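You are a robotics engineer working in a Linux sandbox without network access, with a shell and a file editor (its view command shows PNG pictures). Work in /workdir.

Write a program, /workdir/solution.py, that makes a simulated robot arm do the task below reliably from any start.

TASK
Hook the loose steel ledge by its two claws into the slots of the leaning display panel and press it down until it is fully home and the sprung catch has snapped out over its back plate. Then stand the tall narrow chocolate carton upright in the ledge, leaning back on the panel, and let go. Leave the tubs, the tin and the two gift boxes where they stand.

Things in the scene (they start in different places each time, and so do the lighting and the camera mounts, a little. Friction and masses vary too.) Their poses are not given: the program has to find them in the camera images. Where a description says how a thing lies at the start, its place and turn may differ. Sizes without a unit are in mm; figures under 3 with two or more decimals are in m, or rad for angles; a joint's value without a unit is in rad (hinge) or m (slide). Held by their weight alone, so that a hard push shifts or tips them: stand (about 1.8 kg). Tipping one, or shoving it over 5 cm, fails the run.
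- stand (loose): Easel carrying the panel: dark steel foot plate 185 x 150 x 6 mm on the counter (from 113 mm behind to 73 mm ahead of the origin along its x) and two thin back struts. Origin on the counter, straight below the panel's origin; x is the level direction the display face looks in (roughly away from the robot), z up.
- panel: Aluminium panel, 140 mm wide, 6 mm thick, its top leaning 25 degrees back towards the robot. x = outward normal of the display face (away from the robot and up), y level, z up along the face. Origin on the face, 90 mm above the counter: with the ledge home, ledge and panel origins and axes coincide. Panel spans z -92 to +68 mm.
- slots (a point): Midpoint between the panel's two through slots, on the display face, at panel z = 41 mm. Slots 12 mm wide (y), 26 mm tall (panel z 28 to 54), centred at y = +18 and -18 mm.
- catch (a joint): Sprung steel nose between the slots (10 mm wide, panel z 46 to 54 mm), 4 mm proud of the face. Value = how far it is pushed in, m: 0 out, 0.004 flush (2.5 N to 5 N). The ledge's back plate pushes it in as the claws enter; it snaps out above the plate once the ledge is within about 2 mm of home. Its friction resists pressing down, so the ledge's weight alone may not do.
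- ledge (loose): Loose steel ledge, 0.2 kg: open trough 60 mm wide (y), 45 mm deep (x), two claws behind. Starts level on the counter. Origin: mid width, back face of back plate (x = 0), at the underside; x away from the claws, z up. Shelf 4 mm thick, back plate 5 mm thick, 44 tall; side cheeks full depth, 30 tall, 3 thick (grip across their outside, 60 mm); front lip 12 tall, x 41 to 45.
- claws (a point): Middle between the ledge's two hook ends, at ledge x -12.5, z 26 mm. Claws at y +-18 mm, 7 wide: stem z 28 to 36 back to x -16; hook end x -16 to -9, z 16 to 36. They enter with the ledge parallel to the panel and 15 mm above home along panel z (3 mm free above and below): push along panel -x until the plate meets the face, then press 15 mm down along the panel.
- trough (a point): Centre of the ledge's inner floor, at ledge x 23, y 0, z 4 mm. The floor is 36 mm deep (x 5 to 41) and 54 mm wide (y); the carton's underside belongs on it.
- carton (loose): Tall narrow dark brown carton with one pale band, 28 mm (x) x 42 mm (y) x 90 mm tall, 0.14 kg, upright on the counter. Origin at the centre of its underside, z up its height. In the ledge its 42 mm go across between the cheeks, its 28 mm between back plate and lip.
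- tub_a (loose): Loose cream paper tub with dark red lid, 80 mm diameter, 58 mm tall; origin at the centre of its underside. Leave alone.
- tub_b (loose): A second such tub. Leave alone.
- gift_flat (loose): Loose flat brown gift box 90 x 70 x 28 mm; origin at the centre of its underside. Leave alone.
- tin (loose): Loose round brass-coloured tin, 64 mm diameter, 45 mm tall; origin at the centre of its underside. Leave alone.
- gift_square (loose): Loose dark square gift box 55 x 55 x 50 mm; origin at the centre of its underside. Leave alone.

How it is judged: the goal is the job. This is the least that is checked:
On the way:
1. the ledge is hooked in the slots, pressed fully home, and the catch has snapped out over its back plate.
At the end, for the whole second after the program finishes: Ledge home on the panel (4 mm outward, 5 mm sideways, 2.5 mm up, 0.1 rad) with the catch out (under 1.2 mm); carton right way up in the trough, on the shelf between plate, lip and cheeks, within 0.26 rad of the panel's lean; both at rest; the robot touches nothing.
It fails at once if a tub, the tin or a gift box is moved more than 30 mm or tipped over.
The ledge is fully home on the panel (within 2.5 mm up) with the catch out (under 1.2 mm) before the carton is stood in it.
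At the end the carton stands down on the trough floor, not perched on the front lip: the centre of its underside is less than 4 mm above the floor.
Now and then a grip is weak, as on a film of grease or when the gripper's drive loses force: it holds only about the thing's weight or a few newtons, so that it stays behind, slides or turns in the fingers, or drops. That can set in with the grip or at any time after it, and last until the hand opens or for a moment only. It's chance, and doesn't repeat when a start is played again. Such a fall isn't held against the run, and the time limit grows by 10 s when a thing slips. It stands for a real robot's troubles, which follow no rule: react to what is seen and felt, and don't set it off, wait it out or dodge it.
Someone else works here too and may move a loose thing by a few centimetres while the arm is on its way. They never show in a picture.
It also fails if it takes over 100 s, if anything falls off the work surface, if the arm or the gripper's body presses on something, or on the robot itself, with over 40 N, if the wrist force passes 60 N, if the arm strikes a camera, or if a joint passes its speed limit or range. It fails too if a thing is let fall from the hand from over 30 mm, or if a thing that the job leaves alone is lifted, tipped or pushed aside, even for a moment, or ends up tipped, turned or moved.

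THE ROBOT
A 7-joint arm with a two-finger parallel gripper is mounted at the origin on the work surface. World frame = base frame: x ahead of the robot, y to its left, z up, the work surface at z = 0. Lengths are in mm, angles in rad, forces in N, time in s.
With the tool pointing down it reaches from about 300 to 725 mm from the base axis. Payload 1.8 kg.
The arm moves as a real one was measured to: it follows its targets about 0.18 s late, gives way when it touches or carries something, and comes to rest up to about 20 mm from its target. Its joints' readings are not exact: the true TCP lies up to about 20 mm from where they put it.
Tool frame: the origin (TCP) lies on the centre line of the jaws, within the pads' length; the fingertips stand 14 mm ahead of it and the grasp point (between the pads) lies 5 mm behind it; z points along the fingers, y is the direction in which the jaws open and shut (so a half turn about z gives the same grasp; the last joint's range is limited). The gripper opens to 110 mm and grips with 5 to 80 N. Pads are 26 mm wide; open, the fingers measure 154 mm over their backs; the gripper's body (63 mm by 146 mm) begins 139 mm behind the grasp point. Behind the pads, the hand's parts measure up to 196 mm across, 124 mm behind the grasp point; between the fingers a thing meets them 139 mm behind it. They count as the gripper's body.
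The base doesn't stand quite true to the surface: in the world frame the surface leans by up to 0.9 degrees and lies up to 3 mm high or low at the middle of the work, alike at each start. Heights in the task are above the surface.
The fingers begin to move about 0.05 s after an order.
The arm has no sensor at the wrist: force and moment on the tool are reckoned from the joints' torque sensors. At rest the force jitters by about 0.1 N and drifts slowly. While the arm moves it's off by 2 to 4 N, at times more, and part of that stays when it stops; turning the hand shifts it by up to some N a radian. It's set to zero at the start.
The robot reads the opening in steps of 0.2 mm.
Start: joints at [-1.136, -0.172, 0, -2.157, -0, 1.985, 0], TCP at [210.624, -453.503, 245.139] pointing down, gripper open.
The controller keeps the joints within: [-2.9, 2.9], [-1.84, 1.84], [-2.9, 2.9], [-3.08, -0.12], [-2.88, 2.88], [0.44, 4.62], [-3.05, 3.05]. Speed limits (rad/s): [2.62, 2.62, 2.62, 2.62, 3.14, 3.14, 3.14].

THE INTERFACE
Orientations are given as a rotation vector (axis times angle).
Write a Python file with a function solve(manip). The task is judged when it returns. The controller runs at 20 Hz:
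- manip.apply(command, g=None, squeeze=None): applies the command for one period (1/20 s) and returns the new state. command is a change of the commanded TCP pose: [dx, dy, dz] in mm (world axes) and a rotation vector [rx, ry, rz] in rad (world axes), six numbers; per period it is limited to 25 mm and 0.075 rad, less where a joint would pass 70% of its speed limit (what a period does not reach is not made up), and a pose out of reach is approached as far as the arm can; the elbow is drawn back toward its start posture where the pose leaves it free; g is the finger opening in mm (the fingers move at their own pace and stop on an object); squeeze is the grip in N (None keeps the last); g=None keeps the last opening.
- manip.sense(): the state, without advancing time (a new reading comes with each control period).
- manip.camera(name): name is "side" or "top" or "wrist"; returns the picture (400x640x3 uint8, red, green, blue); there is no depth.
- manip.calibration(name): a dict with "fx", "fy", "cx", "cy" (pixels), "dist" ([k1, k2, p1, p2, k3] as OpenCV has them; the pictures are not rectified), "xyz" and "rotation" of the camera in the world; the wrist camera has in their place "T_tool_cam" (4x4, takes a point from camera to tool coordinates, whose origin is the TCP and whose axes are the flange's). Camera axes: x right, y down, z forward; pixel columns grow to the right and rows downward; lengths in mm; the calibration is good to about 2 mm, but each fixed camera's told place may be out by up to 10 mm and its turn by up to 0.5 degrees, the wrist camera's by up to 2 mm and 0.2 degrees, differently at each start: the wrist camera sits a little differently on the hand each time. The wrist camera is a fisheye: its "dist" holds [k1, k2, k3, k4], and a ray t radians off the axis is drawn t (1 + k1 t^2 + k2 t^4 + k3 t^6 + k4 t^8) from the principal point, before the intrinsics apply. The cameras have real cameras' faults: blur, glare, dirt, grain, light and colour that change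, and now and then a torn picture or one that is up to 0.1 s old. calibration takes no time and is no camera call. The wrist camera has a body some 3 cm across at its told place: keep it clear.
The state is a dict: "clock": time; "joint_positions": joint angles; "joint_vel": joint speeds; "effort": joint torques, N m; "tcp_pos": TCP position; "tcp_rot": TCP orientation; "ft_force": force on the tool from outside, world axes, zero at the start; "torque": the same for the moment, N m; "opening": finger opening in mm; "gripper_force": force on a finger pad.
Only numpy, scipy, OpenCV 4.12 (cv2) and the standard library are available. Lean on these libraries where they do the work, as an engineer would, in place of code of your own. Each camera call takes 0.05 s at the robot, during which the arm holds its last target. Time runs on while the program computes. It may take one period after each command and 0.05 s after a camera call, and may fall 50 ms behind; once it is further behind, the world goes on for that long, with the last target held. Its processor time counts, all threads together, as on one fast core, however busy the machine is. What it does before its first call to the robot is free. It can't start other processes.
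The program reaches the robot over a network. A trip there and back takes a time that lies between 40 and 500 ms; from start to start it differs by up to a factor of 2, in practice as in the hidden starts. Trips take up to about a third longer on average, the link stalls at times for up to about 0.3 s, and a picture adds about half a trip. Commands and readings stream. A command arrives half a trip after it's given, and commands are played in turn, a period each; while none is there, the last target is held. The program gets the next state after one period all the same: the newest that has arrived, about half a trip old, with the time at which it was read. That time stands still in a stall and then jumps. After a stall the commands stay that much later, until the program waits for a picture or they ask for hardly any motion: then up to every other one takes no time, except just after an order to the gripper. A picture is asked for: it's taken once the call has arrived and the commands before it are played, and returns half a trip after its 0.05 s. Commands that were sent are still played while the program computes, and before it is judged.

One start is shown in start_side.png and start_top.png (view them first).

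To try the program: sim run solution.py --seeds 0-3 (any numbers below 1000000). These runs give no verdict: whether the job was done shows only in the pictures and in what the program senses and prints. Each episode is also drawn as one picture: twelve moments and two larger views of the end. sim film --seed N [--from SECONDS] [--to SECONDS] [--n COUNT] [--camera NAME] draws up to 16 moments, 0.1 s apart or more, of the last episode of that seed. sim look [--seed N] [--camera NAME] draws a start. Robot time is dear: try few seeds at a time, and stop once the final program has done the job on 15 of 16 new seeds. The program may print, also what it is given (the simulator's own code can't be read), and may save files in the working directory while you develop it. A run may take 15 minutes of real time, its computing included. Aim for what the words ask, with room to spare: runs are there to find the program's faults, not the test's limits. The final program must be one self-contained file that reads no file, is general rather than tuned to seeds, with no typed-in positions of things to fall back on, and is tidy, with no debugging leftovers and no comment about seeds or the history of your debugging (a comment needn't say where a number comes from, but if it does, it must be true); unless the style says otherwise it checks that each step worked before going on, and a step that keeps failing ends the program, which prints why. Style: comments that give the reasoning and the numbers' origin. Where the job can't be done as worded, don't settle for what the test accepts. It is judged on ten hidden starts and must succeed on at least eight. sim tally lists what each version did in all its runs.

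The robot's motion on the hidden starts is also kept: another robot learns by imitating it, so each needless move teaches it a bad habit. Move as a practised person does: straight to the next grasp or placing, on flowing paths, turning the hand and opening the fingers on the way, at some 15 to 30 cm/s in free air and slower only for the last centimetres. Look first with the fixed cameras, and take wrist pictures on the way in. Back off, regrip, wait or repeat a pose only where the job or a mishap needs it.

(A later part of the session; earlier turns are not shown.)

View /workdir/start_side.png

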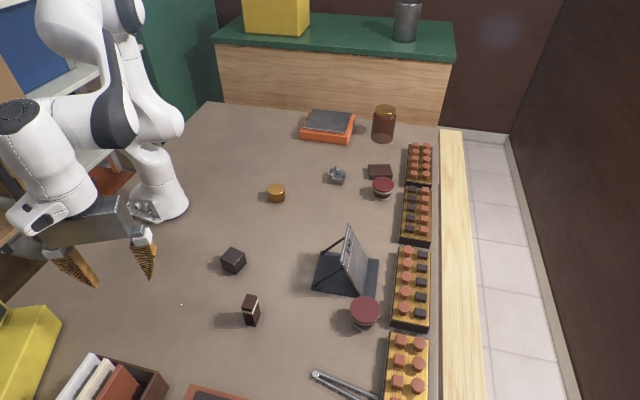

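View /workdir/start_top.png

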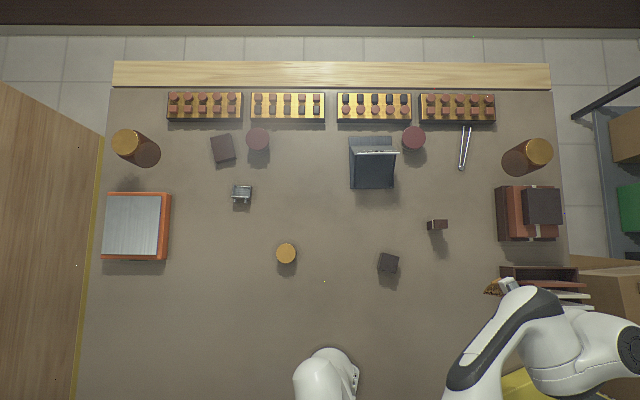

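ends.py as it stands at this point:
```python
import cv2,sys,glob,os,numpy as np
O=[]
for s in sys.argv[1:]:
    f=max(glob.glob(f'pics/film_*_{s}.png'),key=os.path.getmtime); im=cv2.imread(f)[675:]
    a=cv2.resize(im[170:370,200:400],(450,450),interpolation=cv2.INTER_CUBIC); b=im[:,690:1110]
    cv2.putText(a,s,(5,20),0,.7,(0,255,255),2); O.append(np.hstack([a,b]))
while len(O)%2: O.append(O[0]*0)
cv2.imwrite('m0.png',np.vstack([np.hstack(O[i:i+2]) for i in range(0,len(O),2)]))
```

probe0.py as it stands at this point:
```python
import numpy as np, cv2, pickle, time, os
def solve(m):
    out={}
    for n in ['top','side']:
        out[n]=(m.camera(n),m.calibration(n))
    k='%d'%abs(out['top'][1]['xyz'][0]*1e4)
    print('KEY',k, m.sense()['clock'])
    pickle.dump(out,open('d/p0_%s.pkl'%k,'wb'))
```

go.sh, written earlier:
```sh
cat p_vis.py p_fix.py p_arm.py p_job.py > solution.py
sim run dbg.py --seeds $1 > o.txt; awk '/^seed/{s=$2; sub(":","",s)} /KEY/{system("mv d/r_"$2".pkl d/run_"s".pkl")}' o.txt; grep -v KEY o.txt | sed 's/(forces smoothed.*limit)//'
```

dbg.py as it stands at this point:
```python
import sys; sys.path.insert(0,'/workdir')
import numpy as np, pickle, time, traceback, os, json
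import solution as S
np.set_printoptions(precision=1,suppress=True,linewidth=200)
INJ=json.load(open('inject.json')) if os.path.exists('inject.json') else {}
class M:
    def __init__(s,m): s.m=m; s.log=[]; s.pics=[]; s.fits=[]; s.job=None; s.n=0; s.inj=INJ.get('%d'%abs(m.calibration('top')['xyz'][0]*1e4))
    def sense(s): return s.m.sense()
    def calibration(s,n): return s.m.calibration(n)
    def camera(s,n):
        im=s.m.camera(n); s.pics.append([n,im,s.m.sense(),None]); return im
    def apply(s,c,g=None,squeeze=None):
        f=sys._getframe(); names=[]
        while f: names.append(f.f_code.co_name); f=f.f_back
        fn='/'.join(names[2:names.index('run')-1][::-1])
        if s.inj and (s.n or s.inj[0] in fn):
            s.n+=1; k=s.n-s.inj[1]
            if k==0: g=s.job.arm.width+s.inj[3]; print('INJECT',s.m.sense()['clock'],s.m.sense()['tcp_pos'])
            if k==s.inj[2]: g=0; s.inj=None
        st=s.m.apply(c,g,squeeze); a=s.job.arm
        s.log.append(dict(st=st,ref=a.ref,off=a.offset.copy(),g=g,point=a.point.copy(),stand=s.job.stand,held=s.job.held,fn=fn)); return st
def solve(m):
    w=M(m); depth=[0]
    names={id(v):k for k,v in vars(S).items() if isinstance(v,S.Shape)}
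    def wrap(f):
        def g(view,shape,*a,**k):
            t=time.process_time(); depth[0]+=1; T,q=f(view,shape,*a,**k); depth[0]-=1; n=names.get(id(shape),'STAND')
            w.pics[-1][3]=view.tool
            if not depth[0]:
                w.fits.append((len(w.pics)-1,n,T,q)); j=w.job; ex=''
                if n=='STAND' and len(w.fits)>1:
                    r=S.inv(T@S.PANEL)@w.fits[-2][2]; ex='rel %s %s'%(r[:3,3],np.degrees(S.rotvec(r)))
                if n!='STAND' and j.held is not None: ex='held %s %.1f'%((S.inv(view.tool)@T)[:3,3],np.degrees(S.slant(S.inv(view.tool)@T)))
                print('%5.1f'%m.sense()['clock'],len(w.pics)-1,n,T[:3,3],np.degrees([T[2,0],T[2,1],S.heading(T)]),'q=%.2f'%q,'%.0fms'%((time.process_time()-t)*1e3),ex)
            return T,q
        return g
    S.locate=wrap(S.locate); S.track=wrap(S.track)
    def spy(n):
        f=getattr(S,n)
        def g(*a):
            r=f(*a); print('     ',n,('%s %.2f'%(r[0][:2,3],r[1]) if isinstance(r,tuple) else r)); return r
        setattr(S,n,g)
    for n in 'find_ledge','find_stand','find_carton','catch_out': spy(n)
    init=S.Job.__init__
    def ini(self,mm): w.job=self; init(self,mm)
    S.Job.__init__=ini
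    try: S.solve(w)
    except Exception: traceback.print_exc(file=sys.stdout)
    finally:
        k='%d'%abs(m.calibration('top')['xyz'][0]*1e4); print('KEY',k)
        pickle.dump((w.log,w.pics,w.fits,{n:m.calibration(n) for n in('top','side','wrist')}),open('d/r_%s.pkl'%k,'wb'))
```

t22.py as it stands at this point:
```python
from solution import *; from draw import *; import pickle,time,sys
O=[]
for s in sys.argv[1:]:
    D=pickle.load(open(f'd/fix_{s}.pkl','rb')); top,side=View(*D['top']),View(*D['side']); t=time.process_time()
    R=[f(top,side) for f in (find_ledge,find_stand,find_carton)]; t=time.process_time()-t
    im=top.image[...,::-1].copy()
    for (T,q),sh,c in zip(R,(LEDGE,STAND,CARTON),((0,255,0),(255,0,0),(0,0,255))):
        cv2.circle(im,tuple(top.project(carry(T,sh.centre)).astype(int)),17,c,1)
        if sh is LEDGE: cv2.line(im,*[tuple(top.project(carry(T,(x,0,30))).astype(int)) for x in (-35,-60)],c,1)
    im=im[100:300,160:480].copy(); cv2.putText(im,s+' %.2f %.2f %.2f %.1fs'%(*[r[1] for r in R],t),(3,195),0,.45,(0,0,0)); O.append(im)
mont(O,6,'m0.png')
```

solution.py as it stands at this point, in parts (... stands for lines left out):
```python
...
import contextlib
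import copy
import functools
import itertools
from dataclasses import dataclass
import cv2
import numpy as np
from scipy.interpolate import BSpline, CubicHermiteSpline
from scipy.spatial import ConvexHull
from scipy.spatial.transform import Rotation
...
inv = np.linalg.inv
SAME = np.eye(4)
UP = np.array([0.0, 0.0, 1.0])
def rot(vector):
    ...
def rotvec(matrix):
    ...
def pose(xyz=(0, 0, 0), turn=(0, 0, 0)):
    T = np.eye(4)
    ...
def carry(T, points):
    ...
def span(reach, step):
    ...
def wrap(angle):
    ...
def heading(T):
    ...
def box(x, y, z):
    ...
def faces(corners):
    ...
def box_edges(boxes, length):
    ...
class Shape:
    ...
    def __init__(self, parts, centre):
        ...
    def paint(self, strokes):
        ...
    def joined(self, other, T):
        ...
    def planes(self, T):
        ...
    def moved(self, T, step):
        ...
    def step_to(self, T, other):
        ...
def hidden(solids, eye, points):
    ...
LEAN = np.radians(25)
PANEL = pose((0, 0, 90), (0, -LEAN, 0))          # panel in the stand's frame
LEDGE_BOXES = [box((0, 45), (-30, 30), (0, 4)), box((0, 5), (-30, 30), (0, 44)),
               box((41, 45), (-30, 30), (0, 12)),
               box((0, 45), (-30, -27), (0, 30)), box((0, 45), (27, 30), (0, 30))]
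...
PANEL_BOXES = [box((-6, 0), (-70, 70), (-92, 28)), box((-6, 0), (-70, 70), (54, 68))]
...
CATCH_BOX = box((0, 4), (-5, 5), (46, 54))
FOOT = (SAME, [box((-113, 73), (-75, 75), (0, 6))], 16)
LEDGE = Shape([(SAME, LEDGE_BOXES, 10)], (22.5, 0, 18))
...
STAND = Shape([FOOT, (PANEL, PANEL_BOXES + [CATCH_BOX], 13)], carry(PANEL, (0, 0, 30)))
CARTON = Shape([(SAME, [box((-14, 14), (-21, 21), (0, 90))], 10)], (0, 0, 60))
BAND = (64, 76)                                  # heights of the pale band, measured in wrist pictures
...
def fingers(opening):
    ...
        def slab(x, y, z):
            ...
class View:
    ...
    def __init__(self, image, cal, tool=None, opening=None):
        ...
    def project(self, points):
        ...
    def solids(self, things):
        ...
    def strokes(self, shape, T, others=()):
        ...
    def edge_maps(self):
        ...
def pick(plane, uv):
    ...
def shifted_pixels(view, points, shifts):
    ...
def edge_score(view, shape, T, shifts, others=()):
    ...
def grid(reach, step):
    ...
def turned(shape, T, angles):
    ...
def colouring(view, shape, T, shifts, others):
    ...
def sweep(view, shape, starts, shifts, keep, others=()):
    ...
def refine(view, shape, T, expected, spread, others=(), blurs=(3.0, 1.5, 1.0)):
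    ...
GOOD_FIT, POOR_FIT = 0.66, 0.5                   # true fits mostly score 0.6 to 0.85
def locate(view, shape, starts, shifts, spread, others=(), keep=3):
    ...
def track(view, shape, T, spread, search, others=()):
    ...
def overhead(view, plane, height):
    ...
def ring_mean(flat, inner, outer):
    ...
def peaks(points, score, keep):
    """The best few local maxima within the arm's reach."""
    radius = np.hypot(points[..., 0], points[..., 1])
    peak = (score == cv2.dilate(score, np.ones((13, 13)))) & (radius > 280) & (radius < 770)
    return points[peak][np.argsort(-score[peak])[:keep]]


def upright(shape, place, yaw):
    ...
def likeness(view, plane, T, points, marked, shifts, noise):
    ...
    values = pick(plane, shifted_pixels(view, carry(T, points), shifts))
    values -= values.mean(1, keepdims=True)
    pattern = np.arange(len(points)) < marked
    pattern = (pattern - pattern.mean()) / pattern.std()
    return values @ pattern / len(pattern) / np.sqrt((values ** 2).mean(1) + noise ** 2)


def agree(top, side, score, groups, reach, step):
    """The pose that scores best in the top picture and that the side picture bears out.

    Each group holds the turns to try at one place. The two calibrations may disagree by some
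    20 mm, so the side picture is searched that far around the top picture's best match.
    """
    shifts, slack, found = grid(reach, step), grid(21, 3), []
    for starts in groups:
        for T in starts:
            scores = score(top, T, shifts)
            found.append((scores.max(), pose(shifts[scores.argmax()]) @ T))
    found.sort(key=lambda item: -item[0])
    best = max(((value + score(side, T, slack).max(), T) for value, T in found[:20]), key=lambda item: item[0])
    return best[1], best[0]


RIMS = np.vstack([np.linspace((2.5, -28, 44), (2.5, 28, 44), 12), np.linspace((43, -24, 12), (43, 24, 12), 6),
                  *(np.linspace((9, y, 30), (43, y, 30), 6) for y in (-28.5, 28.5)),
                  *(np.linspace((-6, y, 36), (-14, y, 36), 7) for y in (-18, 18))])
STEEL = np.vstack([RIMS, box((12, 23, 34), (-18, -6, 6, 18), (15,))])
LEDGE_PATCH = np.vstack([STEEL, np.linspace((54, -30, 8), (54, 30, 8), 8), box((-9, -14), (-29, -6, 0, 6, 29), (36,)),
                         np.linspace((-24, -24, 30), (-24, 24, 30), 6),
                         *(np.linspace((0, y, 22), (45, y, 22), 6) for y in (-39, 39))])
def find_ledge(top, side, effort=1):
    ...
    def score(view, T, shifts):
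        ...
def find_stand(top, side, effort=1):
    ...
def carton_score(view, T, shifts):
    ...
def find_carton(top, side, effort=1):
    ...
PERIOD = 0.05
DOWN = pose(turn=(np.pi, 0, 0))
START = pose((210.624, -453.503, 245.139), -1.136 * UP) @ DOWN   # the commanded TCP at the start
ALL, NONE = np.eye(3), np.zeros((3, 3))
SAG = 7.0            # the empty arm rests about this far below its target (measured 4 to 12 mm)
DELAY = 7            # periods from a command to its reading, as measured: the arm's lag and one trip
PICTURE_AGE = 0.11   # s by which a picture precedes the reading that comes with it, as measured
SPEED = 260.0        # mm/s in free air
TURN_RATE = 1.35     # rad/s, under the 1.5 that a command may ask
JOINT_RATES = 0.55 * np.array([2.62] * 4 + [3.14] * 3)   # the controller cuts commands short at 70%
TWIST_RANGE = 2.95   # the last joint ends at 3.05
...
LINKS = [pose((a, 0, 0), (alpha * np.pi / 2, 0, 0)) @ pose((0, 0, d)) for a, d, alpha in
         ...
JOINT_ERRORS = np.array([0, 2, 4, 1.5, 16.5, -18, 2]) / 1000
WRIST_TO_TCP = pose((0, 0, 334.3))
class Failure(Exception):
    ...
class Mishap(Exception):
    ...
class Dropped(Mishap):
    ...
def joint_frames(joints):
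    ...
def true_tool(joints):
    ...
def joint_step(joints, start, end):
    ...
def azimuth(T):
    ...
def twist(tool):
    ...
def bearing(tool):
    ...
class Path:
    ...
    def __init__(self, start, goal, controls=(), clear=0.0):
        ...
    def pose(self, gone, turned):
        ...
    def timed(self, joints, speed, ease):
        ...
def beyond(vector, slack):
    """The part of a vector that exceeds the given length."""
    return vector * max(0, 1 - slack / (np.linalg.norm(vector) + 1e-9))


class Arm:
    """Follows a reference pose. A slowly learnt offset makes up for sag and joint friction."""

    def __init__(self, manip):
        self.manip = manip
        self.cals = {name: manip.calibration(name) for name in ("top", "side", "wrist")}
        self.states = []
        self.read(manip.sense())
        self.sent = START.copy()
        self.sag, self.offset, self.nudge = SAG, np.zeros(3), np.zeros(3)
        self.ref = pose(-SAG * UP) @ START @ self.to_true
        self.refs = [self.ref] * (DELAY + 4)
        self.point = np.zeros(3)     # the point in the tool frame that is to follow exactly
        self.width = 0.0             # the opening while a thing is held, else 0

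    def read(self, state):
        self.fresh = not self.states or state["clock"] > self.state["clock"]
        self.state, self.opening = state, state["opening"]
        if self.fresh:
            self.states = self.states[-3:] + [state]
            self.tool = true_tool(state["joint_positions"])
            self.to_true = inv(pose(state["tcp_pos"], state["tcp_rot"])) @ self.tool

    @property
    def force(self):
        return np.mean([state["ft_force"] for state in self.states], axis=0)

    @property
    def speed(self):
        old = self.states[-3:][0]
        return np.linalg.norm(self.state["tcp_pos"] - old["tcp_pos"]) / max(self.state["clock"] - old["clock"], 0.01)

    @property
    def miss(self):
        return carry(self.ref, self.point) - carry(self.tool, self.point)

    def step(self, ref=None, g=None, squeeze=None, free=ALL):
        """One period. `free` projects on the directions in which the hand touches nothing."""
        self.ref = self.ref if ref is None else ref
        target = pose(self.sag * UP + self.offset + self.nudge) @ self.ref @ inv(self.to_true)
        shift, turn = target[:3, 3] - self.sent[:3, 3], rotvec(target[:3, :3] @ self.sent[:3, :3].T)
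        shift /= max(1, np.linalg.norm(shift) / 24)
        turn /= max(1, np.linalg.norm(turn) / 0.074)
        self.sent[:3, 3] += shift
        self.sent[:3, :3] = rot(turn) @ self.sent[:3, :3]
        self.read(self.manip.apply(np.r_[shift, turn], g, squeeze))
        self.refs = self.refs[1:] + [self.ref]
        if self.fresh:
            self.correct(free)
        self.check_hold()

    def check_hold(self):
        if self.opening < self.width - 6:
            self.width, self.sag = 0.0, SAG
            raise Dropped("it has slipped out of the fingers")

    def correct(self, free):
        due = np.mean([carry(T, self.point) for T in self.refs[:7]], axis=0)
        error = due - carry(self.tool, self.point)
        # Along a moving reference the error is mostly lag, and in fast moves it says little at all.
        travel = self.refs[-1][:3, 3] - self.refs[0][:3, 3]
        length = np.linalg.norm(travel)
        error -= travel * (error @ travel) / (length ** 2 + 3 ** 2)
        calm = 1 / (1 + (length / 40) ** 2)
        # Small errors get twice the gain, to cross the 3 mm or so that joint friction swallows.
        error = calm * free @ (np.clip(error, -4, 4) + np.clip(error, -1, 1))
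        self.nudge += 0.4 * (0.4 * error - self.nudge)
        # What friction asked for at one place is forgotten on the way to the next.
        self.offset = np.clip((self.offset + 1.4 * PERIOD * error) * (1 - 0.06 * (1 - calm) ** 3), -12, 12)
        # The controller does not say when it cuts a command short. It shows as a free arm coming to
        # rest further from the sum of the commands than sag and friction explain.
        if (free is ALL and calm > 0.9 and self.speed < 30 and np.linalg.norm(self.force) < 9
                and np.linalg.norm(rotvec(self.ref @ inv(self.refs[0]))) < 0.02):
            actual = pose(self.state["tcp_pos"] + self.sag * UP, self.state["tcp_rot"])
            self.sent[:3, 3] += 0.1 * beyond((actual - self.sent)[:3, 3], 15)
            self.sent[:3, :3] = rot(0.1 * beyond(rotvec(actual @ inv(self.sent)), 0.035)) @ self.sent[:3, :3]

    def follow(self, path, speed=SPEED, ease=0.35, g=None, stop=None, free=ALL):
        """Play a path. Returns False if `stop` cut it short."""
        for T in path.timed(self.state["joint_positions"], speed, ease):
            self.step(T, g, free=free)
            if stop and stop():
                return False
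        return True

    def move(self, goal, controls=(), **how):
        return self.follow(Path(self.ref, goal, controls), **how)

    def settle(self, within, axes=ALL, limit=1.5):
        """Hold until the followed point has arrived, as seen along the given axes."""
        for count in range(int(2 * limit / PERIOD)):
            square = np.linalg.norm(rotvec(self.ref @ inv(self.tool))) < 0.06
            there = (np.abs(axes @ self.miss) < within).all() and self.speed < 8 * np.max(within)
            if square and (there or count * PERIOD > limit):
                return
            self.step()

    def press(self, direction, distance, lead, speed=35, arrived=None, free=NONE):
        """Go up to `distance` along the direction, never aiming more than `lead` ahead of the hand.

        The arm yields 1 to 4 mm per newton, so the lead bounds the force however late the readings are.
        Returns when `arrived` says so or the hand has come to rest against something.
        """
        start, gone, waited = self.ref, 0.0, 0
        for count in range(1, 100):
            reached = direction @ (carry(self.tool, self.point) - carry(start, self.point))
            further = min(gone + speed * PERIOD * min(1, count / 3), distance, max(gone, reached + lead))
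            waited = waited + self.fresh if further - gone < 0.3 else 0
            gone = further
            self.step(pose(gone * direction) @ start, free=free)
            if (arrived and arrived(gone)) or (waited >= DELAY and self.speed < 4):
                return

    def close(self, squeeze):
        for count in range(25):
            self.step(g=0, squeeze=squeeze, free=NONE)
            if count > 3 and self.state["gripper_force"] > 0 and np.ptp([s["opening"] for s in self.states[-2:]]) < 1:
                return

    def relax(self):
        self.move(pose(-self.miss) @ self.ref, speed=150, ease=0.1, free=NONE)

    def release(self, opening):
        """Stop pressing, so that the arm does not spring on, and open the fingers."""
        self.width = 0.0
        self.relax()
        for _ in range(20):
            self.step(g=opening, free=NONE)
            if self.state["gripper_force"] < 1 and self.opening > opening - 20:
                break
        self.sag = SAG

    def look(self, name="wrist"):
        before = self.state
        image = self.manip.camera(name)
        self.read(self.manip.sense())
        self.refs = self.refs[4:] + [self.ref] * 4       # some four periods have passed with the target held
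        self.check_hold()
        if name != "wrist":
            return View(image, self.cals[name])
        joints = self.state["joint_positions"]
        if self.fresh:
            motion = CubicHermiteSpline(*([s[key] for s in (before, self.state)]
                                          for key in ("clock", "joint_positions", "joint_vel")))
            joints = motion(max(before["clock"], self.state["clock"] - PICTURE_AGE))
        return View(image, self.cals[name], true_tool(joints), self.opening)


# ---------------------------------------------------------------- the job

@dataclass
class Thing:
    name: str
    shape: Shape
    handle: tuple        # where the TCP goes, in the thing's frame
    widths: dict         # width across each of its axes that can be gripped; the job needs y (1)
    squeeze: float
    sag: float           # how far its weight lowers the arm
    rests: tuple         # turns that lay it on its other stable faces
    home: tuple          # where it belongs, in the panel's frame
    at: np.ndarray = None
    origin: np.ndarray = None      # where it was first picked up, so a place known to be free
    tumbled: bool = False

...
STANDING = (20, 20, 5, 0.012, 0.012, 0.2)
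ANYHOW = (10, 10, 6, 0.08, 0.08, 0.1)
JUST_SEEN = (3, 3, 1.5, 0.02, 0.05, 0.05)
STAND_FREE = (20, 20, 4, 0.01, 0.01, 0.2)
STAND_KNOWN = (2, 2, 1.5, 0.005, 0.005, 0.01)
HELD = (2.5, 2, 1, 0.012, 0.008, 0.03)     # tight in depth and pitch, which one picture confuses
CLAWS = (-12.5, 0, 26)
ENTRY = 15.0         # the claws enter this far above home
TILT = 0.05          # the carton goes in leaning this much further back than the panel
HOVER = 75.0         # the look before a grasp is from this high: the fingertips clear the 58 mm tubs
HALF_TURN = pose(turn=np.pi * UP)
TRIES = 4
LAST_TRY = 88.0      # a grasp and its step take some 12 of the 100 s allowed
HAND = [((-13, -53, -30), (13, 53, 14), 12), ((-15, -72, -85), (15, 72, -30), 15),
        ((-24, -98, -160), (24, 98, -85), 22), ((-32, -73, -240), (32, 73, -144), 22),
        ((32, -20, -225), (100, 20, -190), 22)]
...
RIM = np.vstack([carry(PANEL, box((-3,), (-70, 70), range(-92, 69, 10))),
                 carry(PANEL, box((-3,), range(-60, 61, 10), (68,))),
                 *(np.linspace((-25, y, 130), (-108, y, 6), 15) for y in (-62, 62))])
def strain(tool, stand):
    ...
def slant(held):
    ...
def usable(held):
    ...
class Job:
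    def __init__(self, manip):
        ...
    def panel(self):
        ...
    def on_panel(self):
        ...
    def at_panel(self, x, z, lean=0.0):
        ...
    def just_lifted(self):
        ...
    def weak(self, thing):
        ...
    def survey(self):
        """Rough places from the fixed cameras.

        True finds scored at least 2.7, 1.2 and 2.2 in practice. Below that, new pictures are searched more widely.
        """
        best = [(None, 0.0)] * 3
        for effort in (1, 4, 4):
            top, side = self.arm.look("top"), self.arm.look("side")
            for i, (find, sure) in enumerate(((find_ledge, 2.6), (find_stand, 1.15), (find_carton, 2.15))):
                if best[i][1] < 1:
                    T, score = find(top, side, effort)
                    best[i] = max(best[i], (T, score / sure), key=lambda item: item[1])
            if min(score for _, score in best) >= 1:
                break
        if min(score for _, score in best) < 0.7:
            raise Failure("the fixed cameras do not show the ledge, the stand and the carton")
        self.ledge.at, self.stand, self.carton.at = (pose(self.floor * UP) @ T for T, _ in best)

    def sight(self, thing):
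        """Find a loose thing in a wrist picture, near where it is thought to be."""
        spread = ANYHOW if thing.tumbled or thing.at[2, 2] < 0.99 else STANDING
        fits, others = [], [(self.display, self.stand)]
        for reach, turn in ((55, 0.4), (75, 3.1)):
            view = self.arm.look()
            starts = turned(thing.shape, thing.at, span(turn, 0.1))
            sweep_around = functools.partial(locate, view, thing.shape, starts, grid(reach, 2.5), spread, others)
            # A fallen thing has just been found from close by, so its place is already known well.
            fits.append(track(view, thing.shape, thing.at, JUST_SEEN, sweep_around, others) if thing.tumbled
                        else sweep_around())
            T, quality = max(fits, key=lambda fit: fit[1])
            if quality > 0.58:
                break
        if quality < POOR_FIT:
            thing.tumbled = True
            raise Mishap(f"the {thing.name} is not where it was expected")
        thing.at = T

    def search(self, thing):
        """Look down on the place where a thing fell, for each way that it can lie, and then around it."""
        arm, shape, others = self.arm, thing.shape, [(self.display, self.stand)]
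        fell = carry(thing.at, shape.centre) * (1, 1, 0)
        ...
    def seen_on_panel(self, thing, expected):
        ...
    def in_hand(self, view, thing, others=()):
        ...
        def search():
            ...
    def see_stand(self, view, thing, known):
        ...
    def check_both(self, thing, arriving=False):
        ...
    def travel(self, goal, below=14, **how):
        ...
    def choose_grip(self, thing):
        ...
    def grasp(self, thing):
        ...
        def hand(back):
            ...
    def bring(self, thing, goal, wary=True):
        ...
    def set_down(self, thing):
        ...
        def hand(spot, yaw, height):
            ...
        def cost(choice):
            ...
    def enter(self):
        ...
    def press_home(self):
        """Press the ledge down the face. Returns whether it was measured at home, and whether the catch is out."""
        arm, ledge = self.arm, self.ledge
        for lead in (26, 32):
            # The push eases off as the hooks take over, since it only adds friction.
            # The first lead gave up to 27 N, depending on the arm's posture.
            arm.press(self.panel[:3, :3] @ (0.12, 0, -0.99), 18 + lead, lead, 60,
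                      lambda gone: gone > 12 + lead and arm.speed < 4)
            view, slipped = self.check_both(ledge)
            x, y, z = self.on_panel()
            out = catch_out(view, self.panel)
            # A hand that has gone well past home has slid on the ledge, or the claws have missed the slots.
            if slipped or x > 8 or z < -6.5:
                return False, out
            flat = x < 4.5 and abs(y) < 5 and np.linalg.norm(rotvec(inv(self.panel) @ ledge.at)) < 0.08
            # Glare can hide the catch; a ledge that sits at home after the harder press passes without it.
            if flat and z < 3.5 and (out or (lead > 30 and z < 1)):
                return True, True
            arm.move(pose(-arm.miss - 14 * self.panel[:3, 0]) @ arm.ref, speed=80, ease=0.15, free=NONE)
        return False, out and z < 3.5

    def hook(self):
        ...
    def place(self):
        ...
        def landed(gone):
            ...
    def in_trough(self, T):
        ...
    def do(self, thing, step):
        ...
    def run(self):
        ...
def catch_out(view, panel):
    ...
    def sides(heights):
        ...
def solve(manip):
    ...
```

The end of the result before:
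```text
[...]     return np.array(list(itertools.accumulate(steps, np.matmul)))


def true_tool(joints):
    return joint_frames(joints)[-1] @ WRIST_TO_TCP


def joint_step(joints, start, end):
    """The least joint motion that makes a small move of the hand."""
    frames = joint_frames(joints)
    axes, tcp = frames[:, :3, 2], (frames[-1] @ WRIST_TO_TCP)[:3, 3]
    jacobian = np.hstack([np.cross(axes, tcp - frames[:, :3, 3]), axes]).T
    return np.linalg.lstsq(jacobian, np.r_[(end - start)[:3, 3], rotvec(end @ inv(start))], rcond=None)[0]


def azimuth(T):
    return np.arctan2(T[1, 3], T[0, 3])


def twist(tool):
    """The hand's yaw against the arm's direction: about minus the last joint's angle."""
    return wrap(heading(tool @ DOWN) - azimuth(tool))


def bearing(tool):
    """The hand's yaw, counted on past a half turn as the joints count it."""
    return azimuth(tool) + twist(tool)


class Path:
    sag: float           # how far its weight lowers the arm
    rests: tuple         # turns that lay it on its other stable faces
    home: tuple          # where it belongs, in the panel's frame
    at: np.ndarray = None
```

```bash
cd /workdir && python - <<'E'
s=open('p_job.py').read()
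a=s.index("        for lead in (26, 32):"); b=s.index("            view, slipped = self.check_both(ledge)\n            x, y, z")
s=s[:a]+'''        # The push eases off as the hooks take over, since it only adds friction.
        down, unloaded = self.panel[:3, :3] @ (0.12, 0, -0.99), arm.force
        # The first lead gave up to 27 N near the base, but only just beat the catch's friction at full stretch.
        for lead in (26, 34, 42):
            arm.press(down, 18 + lead, lead, 60,
                      lambda gone: (gone > 12 + lead and arm.speed < 4) or (unloaded - arm.force) @ down > 0.7 * lead)
'''+s[b:]
open('p_job.py','w').write(s)
E
cat p_vis.py p_fix.py p_arm.py p_job.py > solution.py; awk 'length>120{print FILENAME": "FNR": "length}' solution.py; python -m pyflakes solution.py; md5sum solution.py; sim run solution.py --seeds 400-407 | sed 's/(forces smoothed.*limit)//' | grep -v "drawn\|printed:" | tee v3.txt; python ends.py $(seq 400 407)
```

View /workdir/m0.png

```text
a778d5fa29680852ba72e033ad1118ba  solution.py
seed 400: ran (30.17 s, 0.63 s of it while the program computed)
  peaks : {'wrist_N': 12.32, 'joint_speed': 0.49}
    Done: the ledge is home and the carton stands in it.
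seed 401: ran (31.26 s, 1.25 s of it while the program computed)
  peaks : {'wrist_N': 13.41, 'joint_speed': 0.58}; upsets: ['ledge was moved 19 mm at 4.8 s']
    Done: the ledge is home and the carton stands in it.
seed 402: ran (25.7 s, 1.68 s of it while the program computed)
  peaks : {'wrist_N': 19.46, 'joint_speed': 0.47}; upsets: ['ledge was moved 20 mm at 3.3 s']
    Done: the ledge is home and the carton stands in it.
seed 403: ran (33.08 s, 0.92 s of it while the program computed)
  peaks : {'wrist_N': 10.4, 'joint_speed': 0.27}; upsets: ['ledge was moved 28 mm at 4.1 s']
    Done: the ledge is home and the carton stands in it.
seed 404: ran (31.13 s, 1.1 s of it while the program computed)
  peaks : {'wrist_N': 16.0, 'joint_speed': 0.52}; upsets: ['ledge was moved 27 mm at 4.4 s']
    Done: the ledge is home and the carton stands in it.
seed 405: ran (30.68 s, 12.84 s of it while the program computed)
  peaks : {'wrist_N': 2.15, 'joint_speed': 0.51}
    10.3 s, ledge: the ledge is not where it was expected
    Stopped: the ledge fell and cannot be found
seed 406: ran (31.04 s, 0.97 s of it while the program computed)
  peaks : {'wrist_N': 11.54, 'joint_speed': 0.44}
    Done: the ledge is home and the carton stands in it.
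seed 407: ran (31.59 s, 1.6 s of it while the program computed)
  peaks : {'wrist_N': 11.7, 'joint_speed': 0.38}
    Done: the ledge is home and the carton stands in it.
8 run
```

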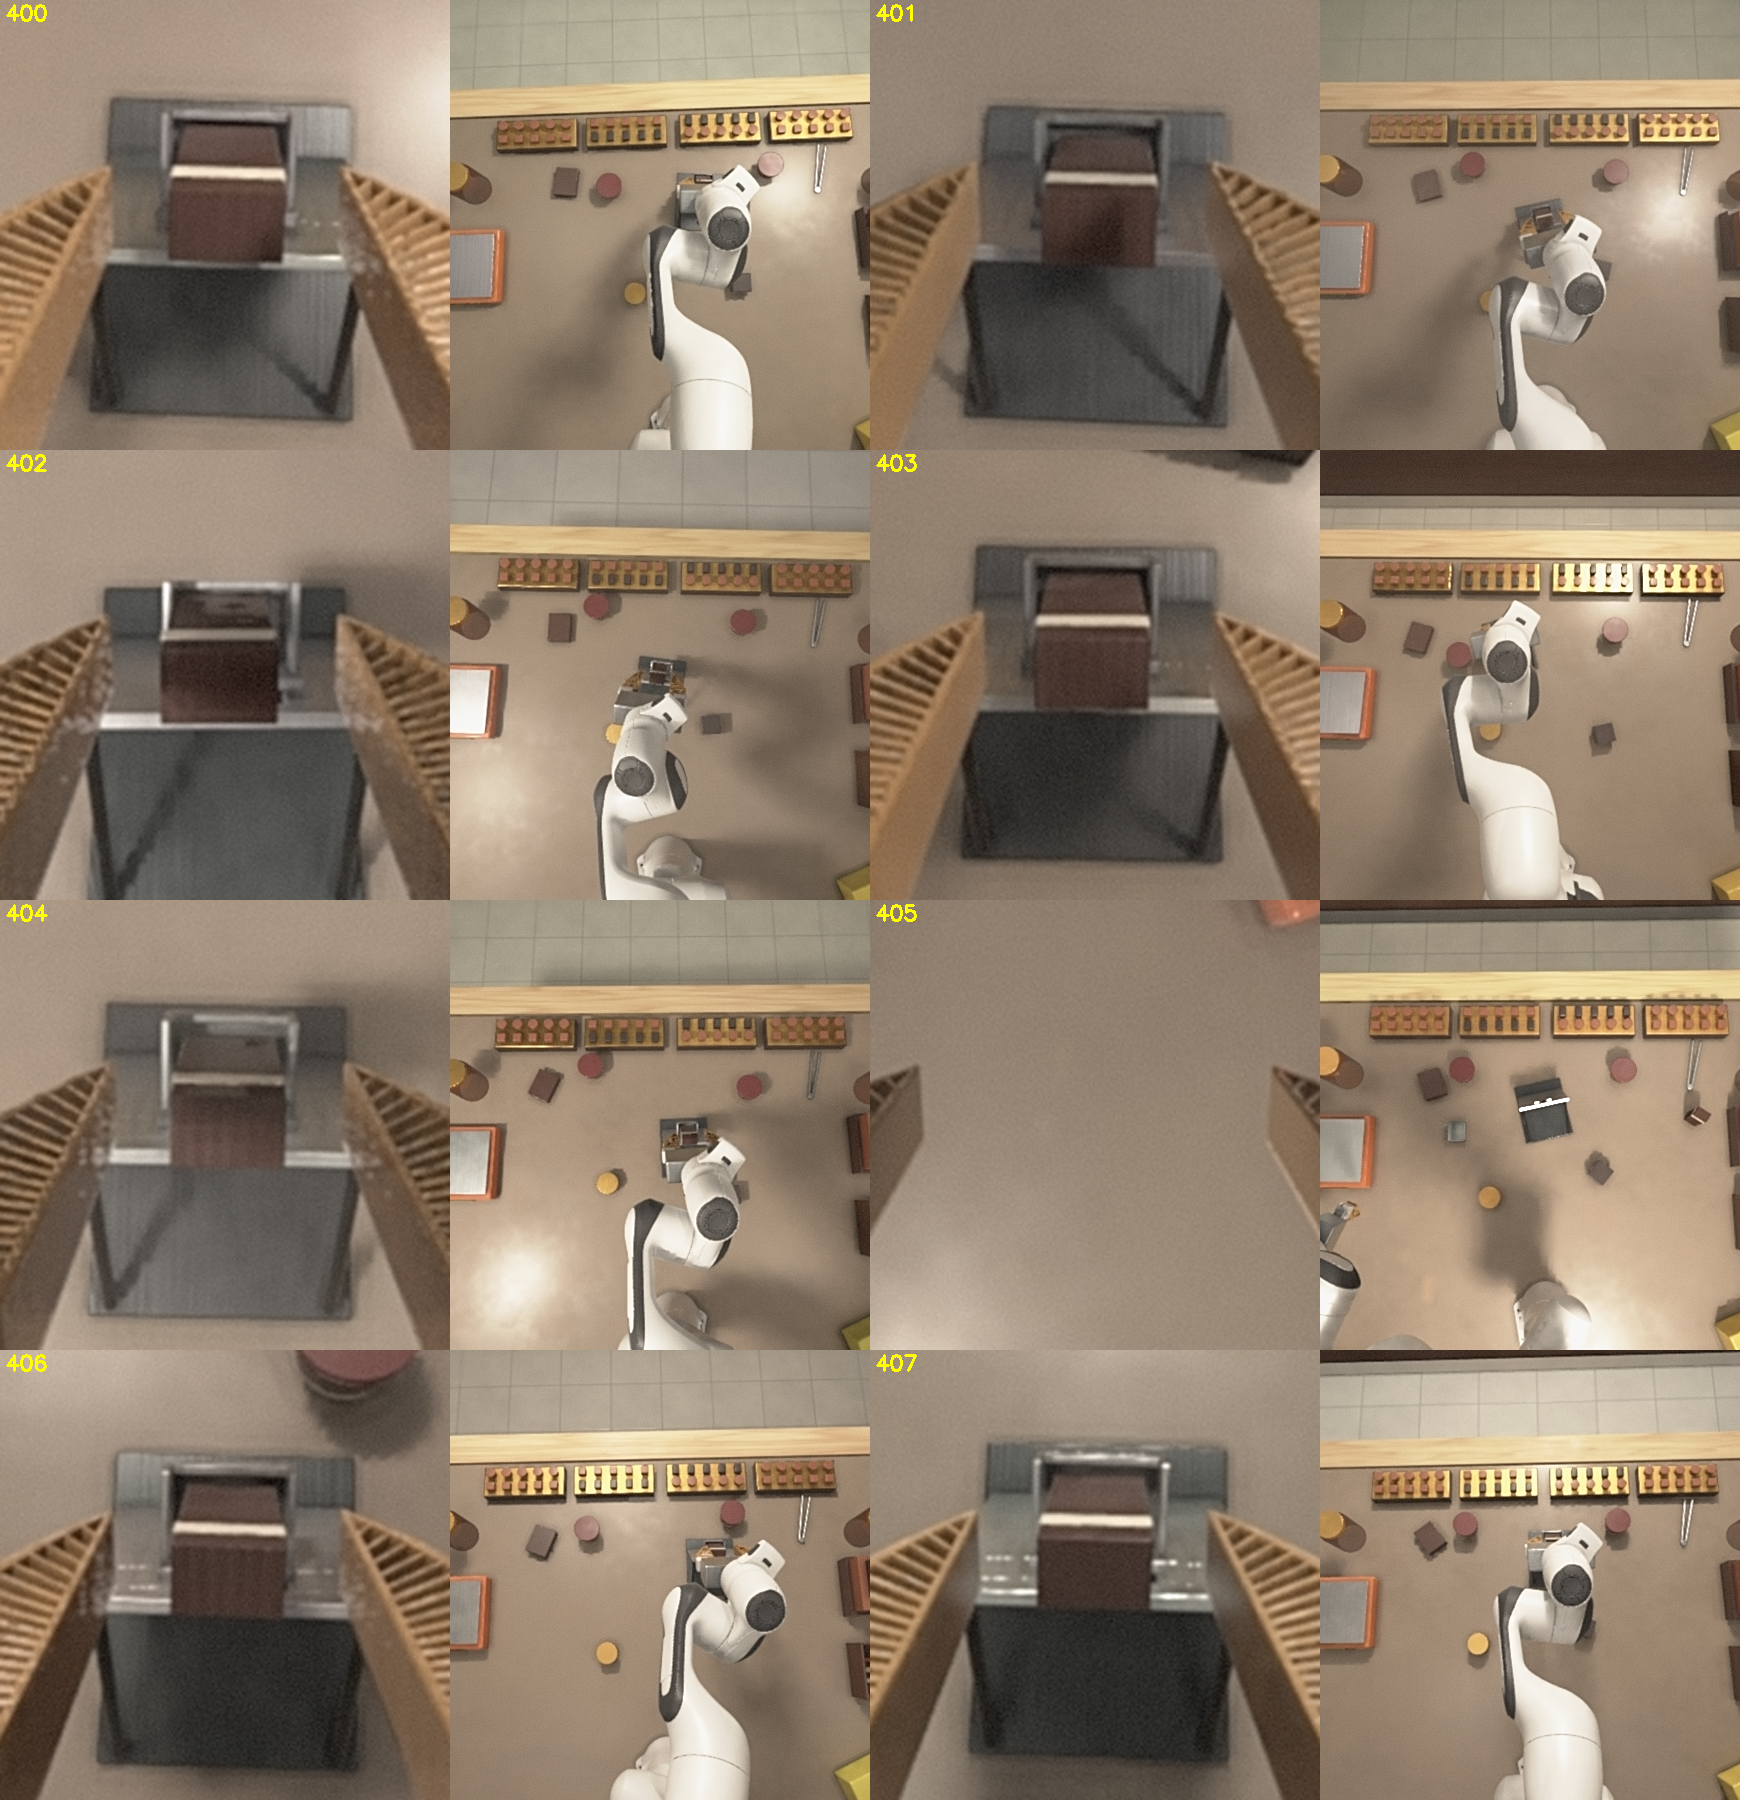

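```bash
cd /workdir && sim run probe0.py --seeds 405 > o.txt; awk '/^seed/{s=$2; sub(":","",s)} /KEY/{system("mv d/p0_"$2".pkl d/fix_"s".pkl")}' o.txt; sim film --seed 402 --from 11 --to 26 --n 16 --camera wrist; cat > t27.py <<'E'
from solution import *; import solution as S, pickle
np.set_printoptions(precision=2,suppress=True,linewidth=200)
D=pickle.load(open('d/fix_405.pkl','rb')); top,side=View(*D['top']),View(*D['side'])
pk=S.peaks
def p(points,score,keep):
    r=pk(points,score,keep); print(r[:,:2].tolist()); return r
S.peaks=p
ag=S.agree
def a(top,side,score,groups,reach,step):
    for g in groups:
        T,q=ag(top,side,score,[g],reach,step); print(T[:2,3],np.degrees(heading(T)).round(),q,score(top,T,np.zeros((1,3))))
    return ag(top,side,score,groups,reach,step)
S.agree=a
for e in 1,4: print(find_ledge(top,side,e)[1])
cv2.imwrite('m0.png',np.hstack([cv2.resize(D['top'][0][110:270,130:330,::-1],None,fx=4,fy=4,interpolation=2),cv2.resize(D['side'][0][80:240,150:400,::-1],None,fx=4,fy=4,interpolation=2)]))
E
python t27.py; ls -t pics | head -3
```

View /workdir/m0.png

```text
picture: /workdir/pics/part_3_402.png
[[0.0, -412.0], [556.0, -464.0], [512.0, 268.0]]
[ -22.61 -440.79] 68.0 1.2273871802549472 [0.71]
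[ 530.09 -440.09] -45.0 1.7706967933178026 [0.68]
[503.61 284.07] -79.0 2.2220736469362556 [1.05]
2.2220736469362556
[[0.0, -412.0], [556.0, -464.0], [512.0, 268.0], [388.0, -184.0], [588.0, -56.0], [500.0, 32.0], [560.0, 44.0], [524.0, -68.0], [496.0, -588.0], [632.0, 60.0], [440.0, -584.0], [268.0, 120.0]]
[ -22.61 -440.79] 68.0 1.2273871802549472 [0.71]
[ 530.09 -440.09] -45.0 1.7706967933178026 [0.68]
[503.61 284.07] -79.0 2.2220736469362556 [1.05]
[ 382.09 -170.09] -45.0 1.8960069434300069 [0.71]
[571.61 -41.93] -79.0 1.8464899019492127 [0.84]
[497.61  60.07] -79.0 1.662748964218698 [0.9]
[558.   54.5] -90.0 1.6310443915611608 [0.96]
[511.39 -55.21] -67.0 1.7907984550521112 [0.73]
[ 498.39 -559.93] -101.0 1.2904785624006236 [0.59]
[613.93  55.61] 11.0 1.8116507732669593 [0.76]
[ 438.  -606.5] 90.0 2.189259723771875 [0.55]
[245.39 132.79] -67.0 1.4479214486975875 [0.6]
2.2220736469362556
part_3_402.png
film_128_407.png
film_128_406.png
```

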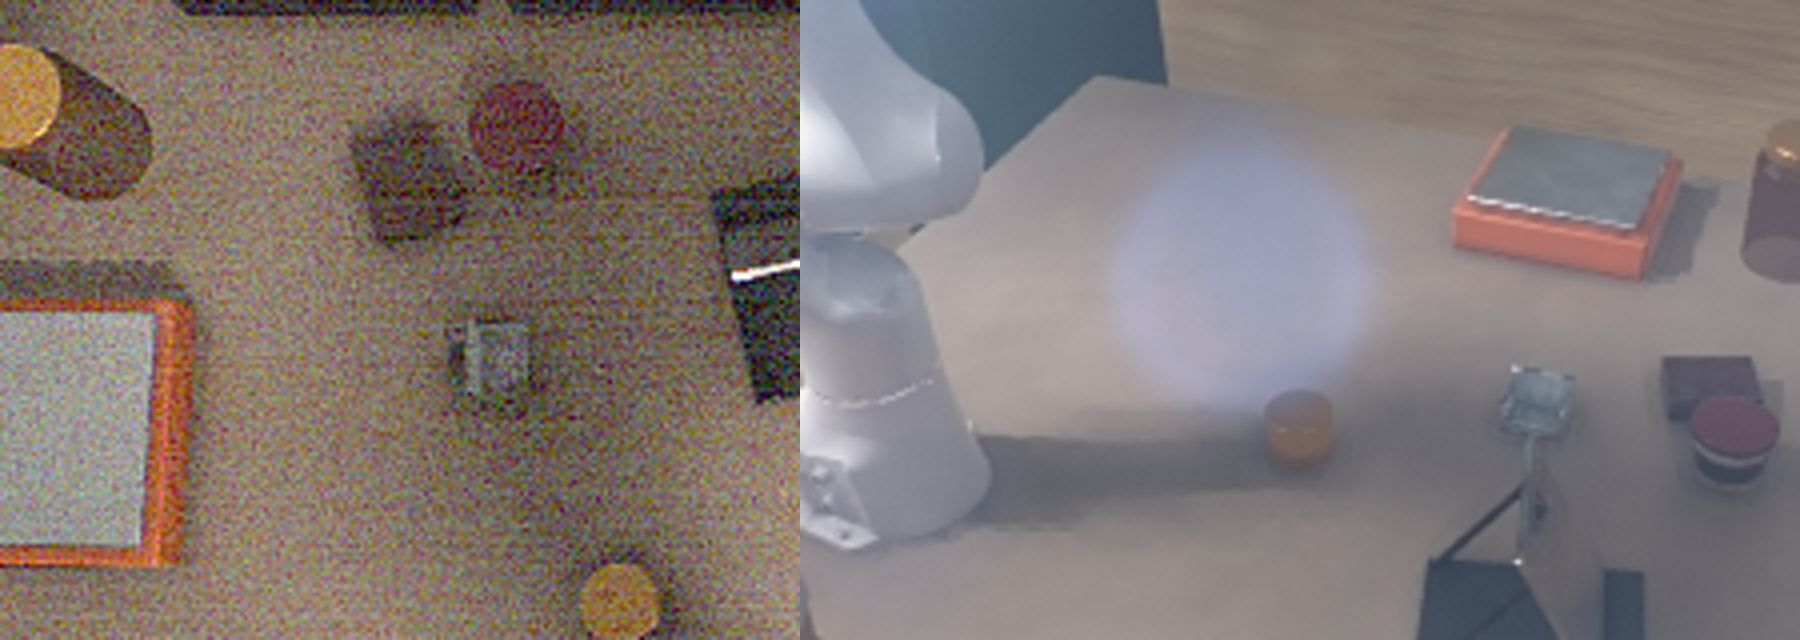

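View /workdir/pics/part_3_402.png

```bash
cd /workdir && python - <<'E'
from solution import *; import pickle,glob
r=[]
for f in sorted(glob.glob('d/fix_*.pkl')):
    D=pickle.load(open(f,'rb')); r.append((round(View(*D['top']).grain,1),round(View(*D['side']).grain,1),f[6:-4]))
print(sorted(r)[::-1][:12]); print(sorted(r,key=lambda x:-x[1])[:6])
R=pickle.load(open('d/layouts.pkl','rb'))
for k in range(3):
    p=np.array([x[k][:2,3] for x in R.values()]); print(p.min(0),p.max(0),np.hypot(*p.T).min(),np.hypot(*p.T).max())
E
```

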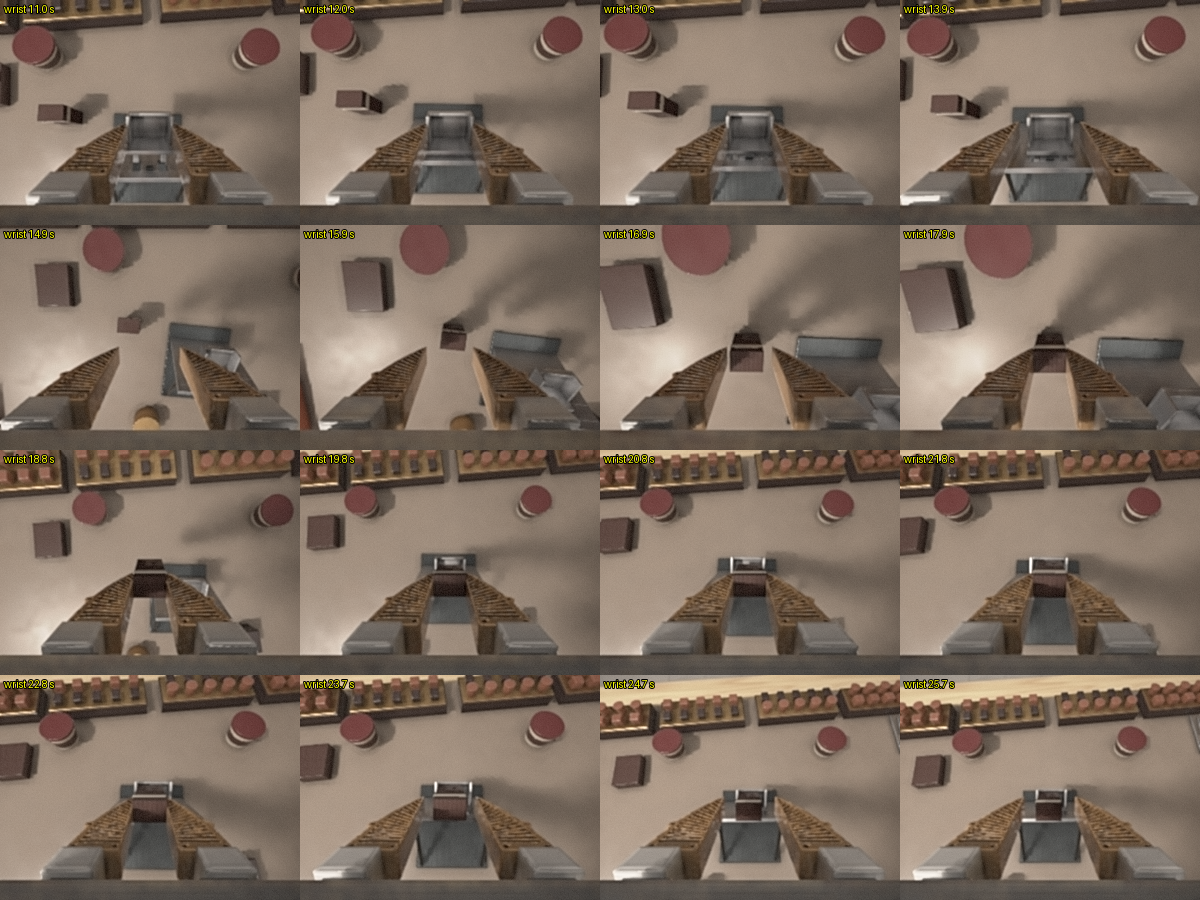

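```text
[(11.6, 0.7, '405'), (9.6, 0.9, '9'), (7.6, 1.2, '6'), (5.8, 1.1, '16'), (5.7, 1.0, '310'), (5.5, 0.8, '13'), (5.4, 0.8, '2'), (5.3, 0.9, '301'), (4.0, 2.0, '306'), (3.7, 1.0, '302'), (3.5, 0.6, '327'), (3.4, 4.2, '207')]
[(3.4, 4.2, '207'), (1.2, 3.7, '21'), (1.1, 3.6, '4'), (1.0, 3.0, '17'), (1.1, 2.3, '317'), (4.0, 2.0, '306')]
[ 343.61046775 -444.06766881] [611.29193372 416.78728948] 443.58564433318986 706.38269094572
[ 488.55450089 -127.11322626] [704.64749809 140.88677374] 497.18390147800636 708.2798038092117
[ 358. -409.] [653. 442.] 421.2944338583172 711.6544105111694
```

```bash
cd /workdir && cat > ed12.py <<'E'
def rep(a,b):
    global s
    assert s.count(a)==1,(s.count(a),a); s=s.replace(a,b)
s=open('p_fix.py').read()
a=s.index('def agree('); b=s.index('RIMS =')
s=s[:a]+'''def agree(top, side, score, groups, reach, step):
    """Guesses (pose, score) that score well in the top picture, with what the side picture adds to them.

    Each group holds the turns to try at one place. The two calibrations may disagree by some
    20 mm, so the side picture is searched that far around the top picture's match.
    """
    shifts, slack, found = grid(reach, step), grid(21, 3), []
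    for starts in groups:
        sweeps = sorted(((score(top, T, shifts), T) for T in starts), key=lambda item: -item[0].max())
        found += [(scores.max(), rank, pose(shifts[scores.argmax()]) @ T) for rank, (scores, T) in enumerate(sweeps)]
    found.sort(key=lambda item: -item[0])
    return [(T, value + score(side, T, slack).max())
            for overall, (value, rank, T) in enumerate(found) if overall < 20 or rank < 2]


'''+s[b:]
rep('''    """The best few local maxima within the arm's reach."""''','''    """The best few local maxima within the arm's reach. The finders ask for more with more effort."""''')
open('p_fix.py','w').write(s)

s=open('p_arm.py').read()
a=s.index('    def look(self')
s=s[:a]+'''    def look_fixed(self, name):
        """A view from a fixed camera. In dim light the grain rises from 1 or 2 to over 10: pictures are averaged."""
        images = []
        while len(images) < 6:
            images.append(self.manip.camera(name))
            view = View(np.mean(images, axis=0), self.cals[name])
            if view.grain < 5:
                break
        self.read(self.manip.sense())
        return view

    def look(self):
        """A view from the wrist camera, at the pose the hand had when it was taken."""
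        before = self.state
        image = self.manip.camera("wrist")
        self.read(self.manip.sense())
        self.refs = self.refs[4:] + [self.ref] * 4       # some four periods have passed with the target held
        self.check_hold()
        joints = self.state["joint_positions"]
        if self.fresh:
            motion = CubicHermiteSpline(*([s[key] for s in (before, self.state)]
                                          for key in ("clock", "joint_positions", "joint_vel")))
            joints = motion(max(before["clock"], self.state["clock"] - PICTURE_AGE))
        return View(image, self.cals["wrist"], true_tool(joints), self.opening)


'''
open('p_arm.py','w').write(s)

s=open('p_job.py').read()
a=s.index('        best = [(None, 0.0)] * 3'); b=s.index('    def sight(')
s=s[:a]+'''        sure = {find_ledge: 2.6, find_stand: 1.15, find_carton: 2.15}
        guesses = {find: [] for find in sure}

        def confidence(find):
            return max((score for _, score in guesses[find]), default=0) / sure[find]

        for effort in (1, 4, 4):
            doubtful = [find for find in sure if confidence(find) < 1]
            if doubtful:
                top, side = self.arm.look_fixed("top"), self.arm.look_fixed("side")
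                for find in doubtful:
                    guesses[find] += find(top, side, effort)
        if min(map(confidence, sure)) < 0.7:
            raise Failure("the fixed cameras do not show the ledge, the stand and the carton")
        self.ledge.guesses, self.carton.guesses = guesses[find_ledge], guesses[find_carton]
        self.ledge.at, self.stand, self.carton.at = (self.best(guesses[find]) for find in sure)

    def best(self, guesses):
        return pose(self.floor * UP) @ max(guesses, key=lambda guess: guess[1])[0]

'''+s[b:]
rep('''        if quality < POOR_FIT:
            thing.tumbled = True
            raise Mishap(f"the {thing.name} is not where it was expected")
''','''        if quality < POOR_FIT:
            thing.tumbled = thing.origin is not None
            if not thing.tumbled:
                # Either the fixed cameras took something else for it, or glare hid it: a close rival gets its turn.
                thing.guesses = [(T, score - 0.5 * (np.linalg.norm((T - thing.at)[:2, 3]) < 70))
                                 for T, score in thing.guesses]
                thing.at = self.best(thing.guesses)
            raise Mishap(f"the {thing.name} is not where it was expected")
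''')
rep('''    at: np.ndarray = None
''','''    at: np.ndarray = None
    guesses: list = None           # poses and scores from the fixed cameras
''')
rep("    tumbled: bool = False\n","    tumbled: bool = False          # it has fallen and must be searched for\n")
open('p_job.py','w').write(s)
s=open('dbg.py').read()
rep("r=f(*a); print('     ',n,","r=f(*a); R=r; r=max(r,key=lambda g:g[1]) if isinstance(r,list) else r; print('     ',n,")
rep("else r)); return r","else r)); return R")
open('dbg.py','w').write(s)
E
python ed12.py; cat p_vis.py p_fix.py p_arm.py p_job.py > solution.py; awk 'length>120{print FILENAME": "FNR": "length}' solution.py; python -m pyflakes solution.py; python - <<'E'
from solution import *; import pickle,time
R=pickle.load(open('d/layouts.pkl','rb')); worst=0; ts=[]
for s,r in R.items():
    D=pickle.load(open(f'd/fix_{s}.pkl','rb')); top,side=View(*D['top']),View(*D['side']); t=time.process_time()
    G=[max(f(top,side),key=lambda g:g[1]) for f in (find_ledge,find_stand,find_carton)]; ts.append(time.process_time()-t)
    d=[np.abs(g[0]-x).max() for g,x in zip(G,r)]
    if max(d)>1e-6: print(s,d)
print(np.mean(ts))
E
sh go.sh 405-405
```

```text
207 [np.float64(0.0), np.float64(0.0), np.float64(397.0)]
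0.9634345031454543
seed 405: ran (31.96 s, 1.16 s of it while the program computed)
  peaks : {'wrist_N': 12.04, 'joint_speed': 0.58}
  printed:
          find_ledge [508.  284.5] 2.72
          find_stand [600.4   2.6] 1.22
          find_carton [ 554. -463.] 2.75
      6.6 7 LEDGE [518.1 300.1   6.2] [ -0.4  -0.  -89.3] q=0.65 120ms 
     11.4 8 LEDGE [636.    7.7 171.5] [22.6  0.5 11.5] q=0.59 139ms held [-22.7   1.2  22. ] 1.1
     11.5 8 STAND [607.2  10.    8. ] [ 0.3 -0.1 12.7] q=0.81 91ms rel [56.8 -8.9 54.4] [ 0.   2.1 -1.3]
     13.5 9 LEDGE [624.   13.2 120.8] [22.6 -0.  12.4] q=0.56 101ms held [-22.7   1.4  21.6] 1.3
     13.5 9 STAND [607.4  10.9   8. ] [ 0.4 -0.  12.8] q=0.86 16ms rel [25.4 -1.5 13.2] [-0.2  2.1 -0.4]
     16.8 10 LEDGE [607.5  12.7  95.1] [24.4  0.3 12.6] q=0.63 128ms held [-22.8   1.1  22.4] 1.1
     16.8 10 STAND [607.5  11.4   7.6] [ 0.4  0.1 12.8] q=0.75 13ms rel [-0.3  1.4 -2.6] [ 0.1  0.1 -0.3]
          catch_out True
     20.6 11 CARTON [ 557.9 -457.2    4.9] [ -0.6   0.  145.6] q=0.85 96ms 
     25.9 12 CARTON [617.8  18.3 169.8] [25.2  1.2 12.8] q=0.69 10ms held [-6.6  0.8 68.2] 4.1
     25.9 12 STAND [608.6  10.7   4.6] [ 0.5  0.2 12.7] q=0.67 14ms rel [42.6  5.9 62.9] [ 1.  -0.6 -0.4]
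     28.9 13 CARTON [624.3  15.9 108. ] [27.2  0.5 12.9] q=0.69 15ms held [-6.7  0.7 68.1] 4.3
     28.9 13 STAND [608.4  12.2   5.4] [ 0.7  0.2 12.9] q=0.70 21ms rel [21.1  0.6  3.8] [ 0.2 -2.7 -0.1]
     30.6 14 CARTON [623.   15.6 107.8] [27.1  0.3 12.7] q=0.74 12ms 
    Done: the ledge is home and the carton stands in it.
seed 405 drawn, picture: /workdir/pics/film_130_405.png
1 run
```

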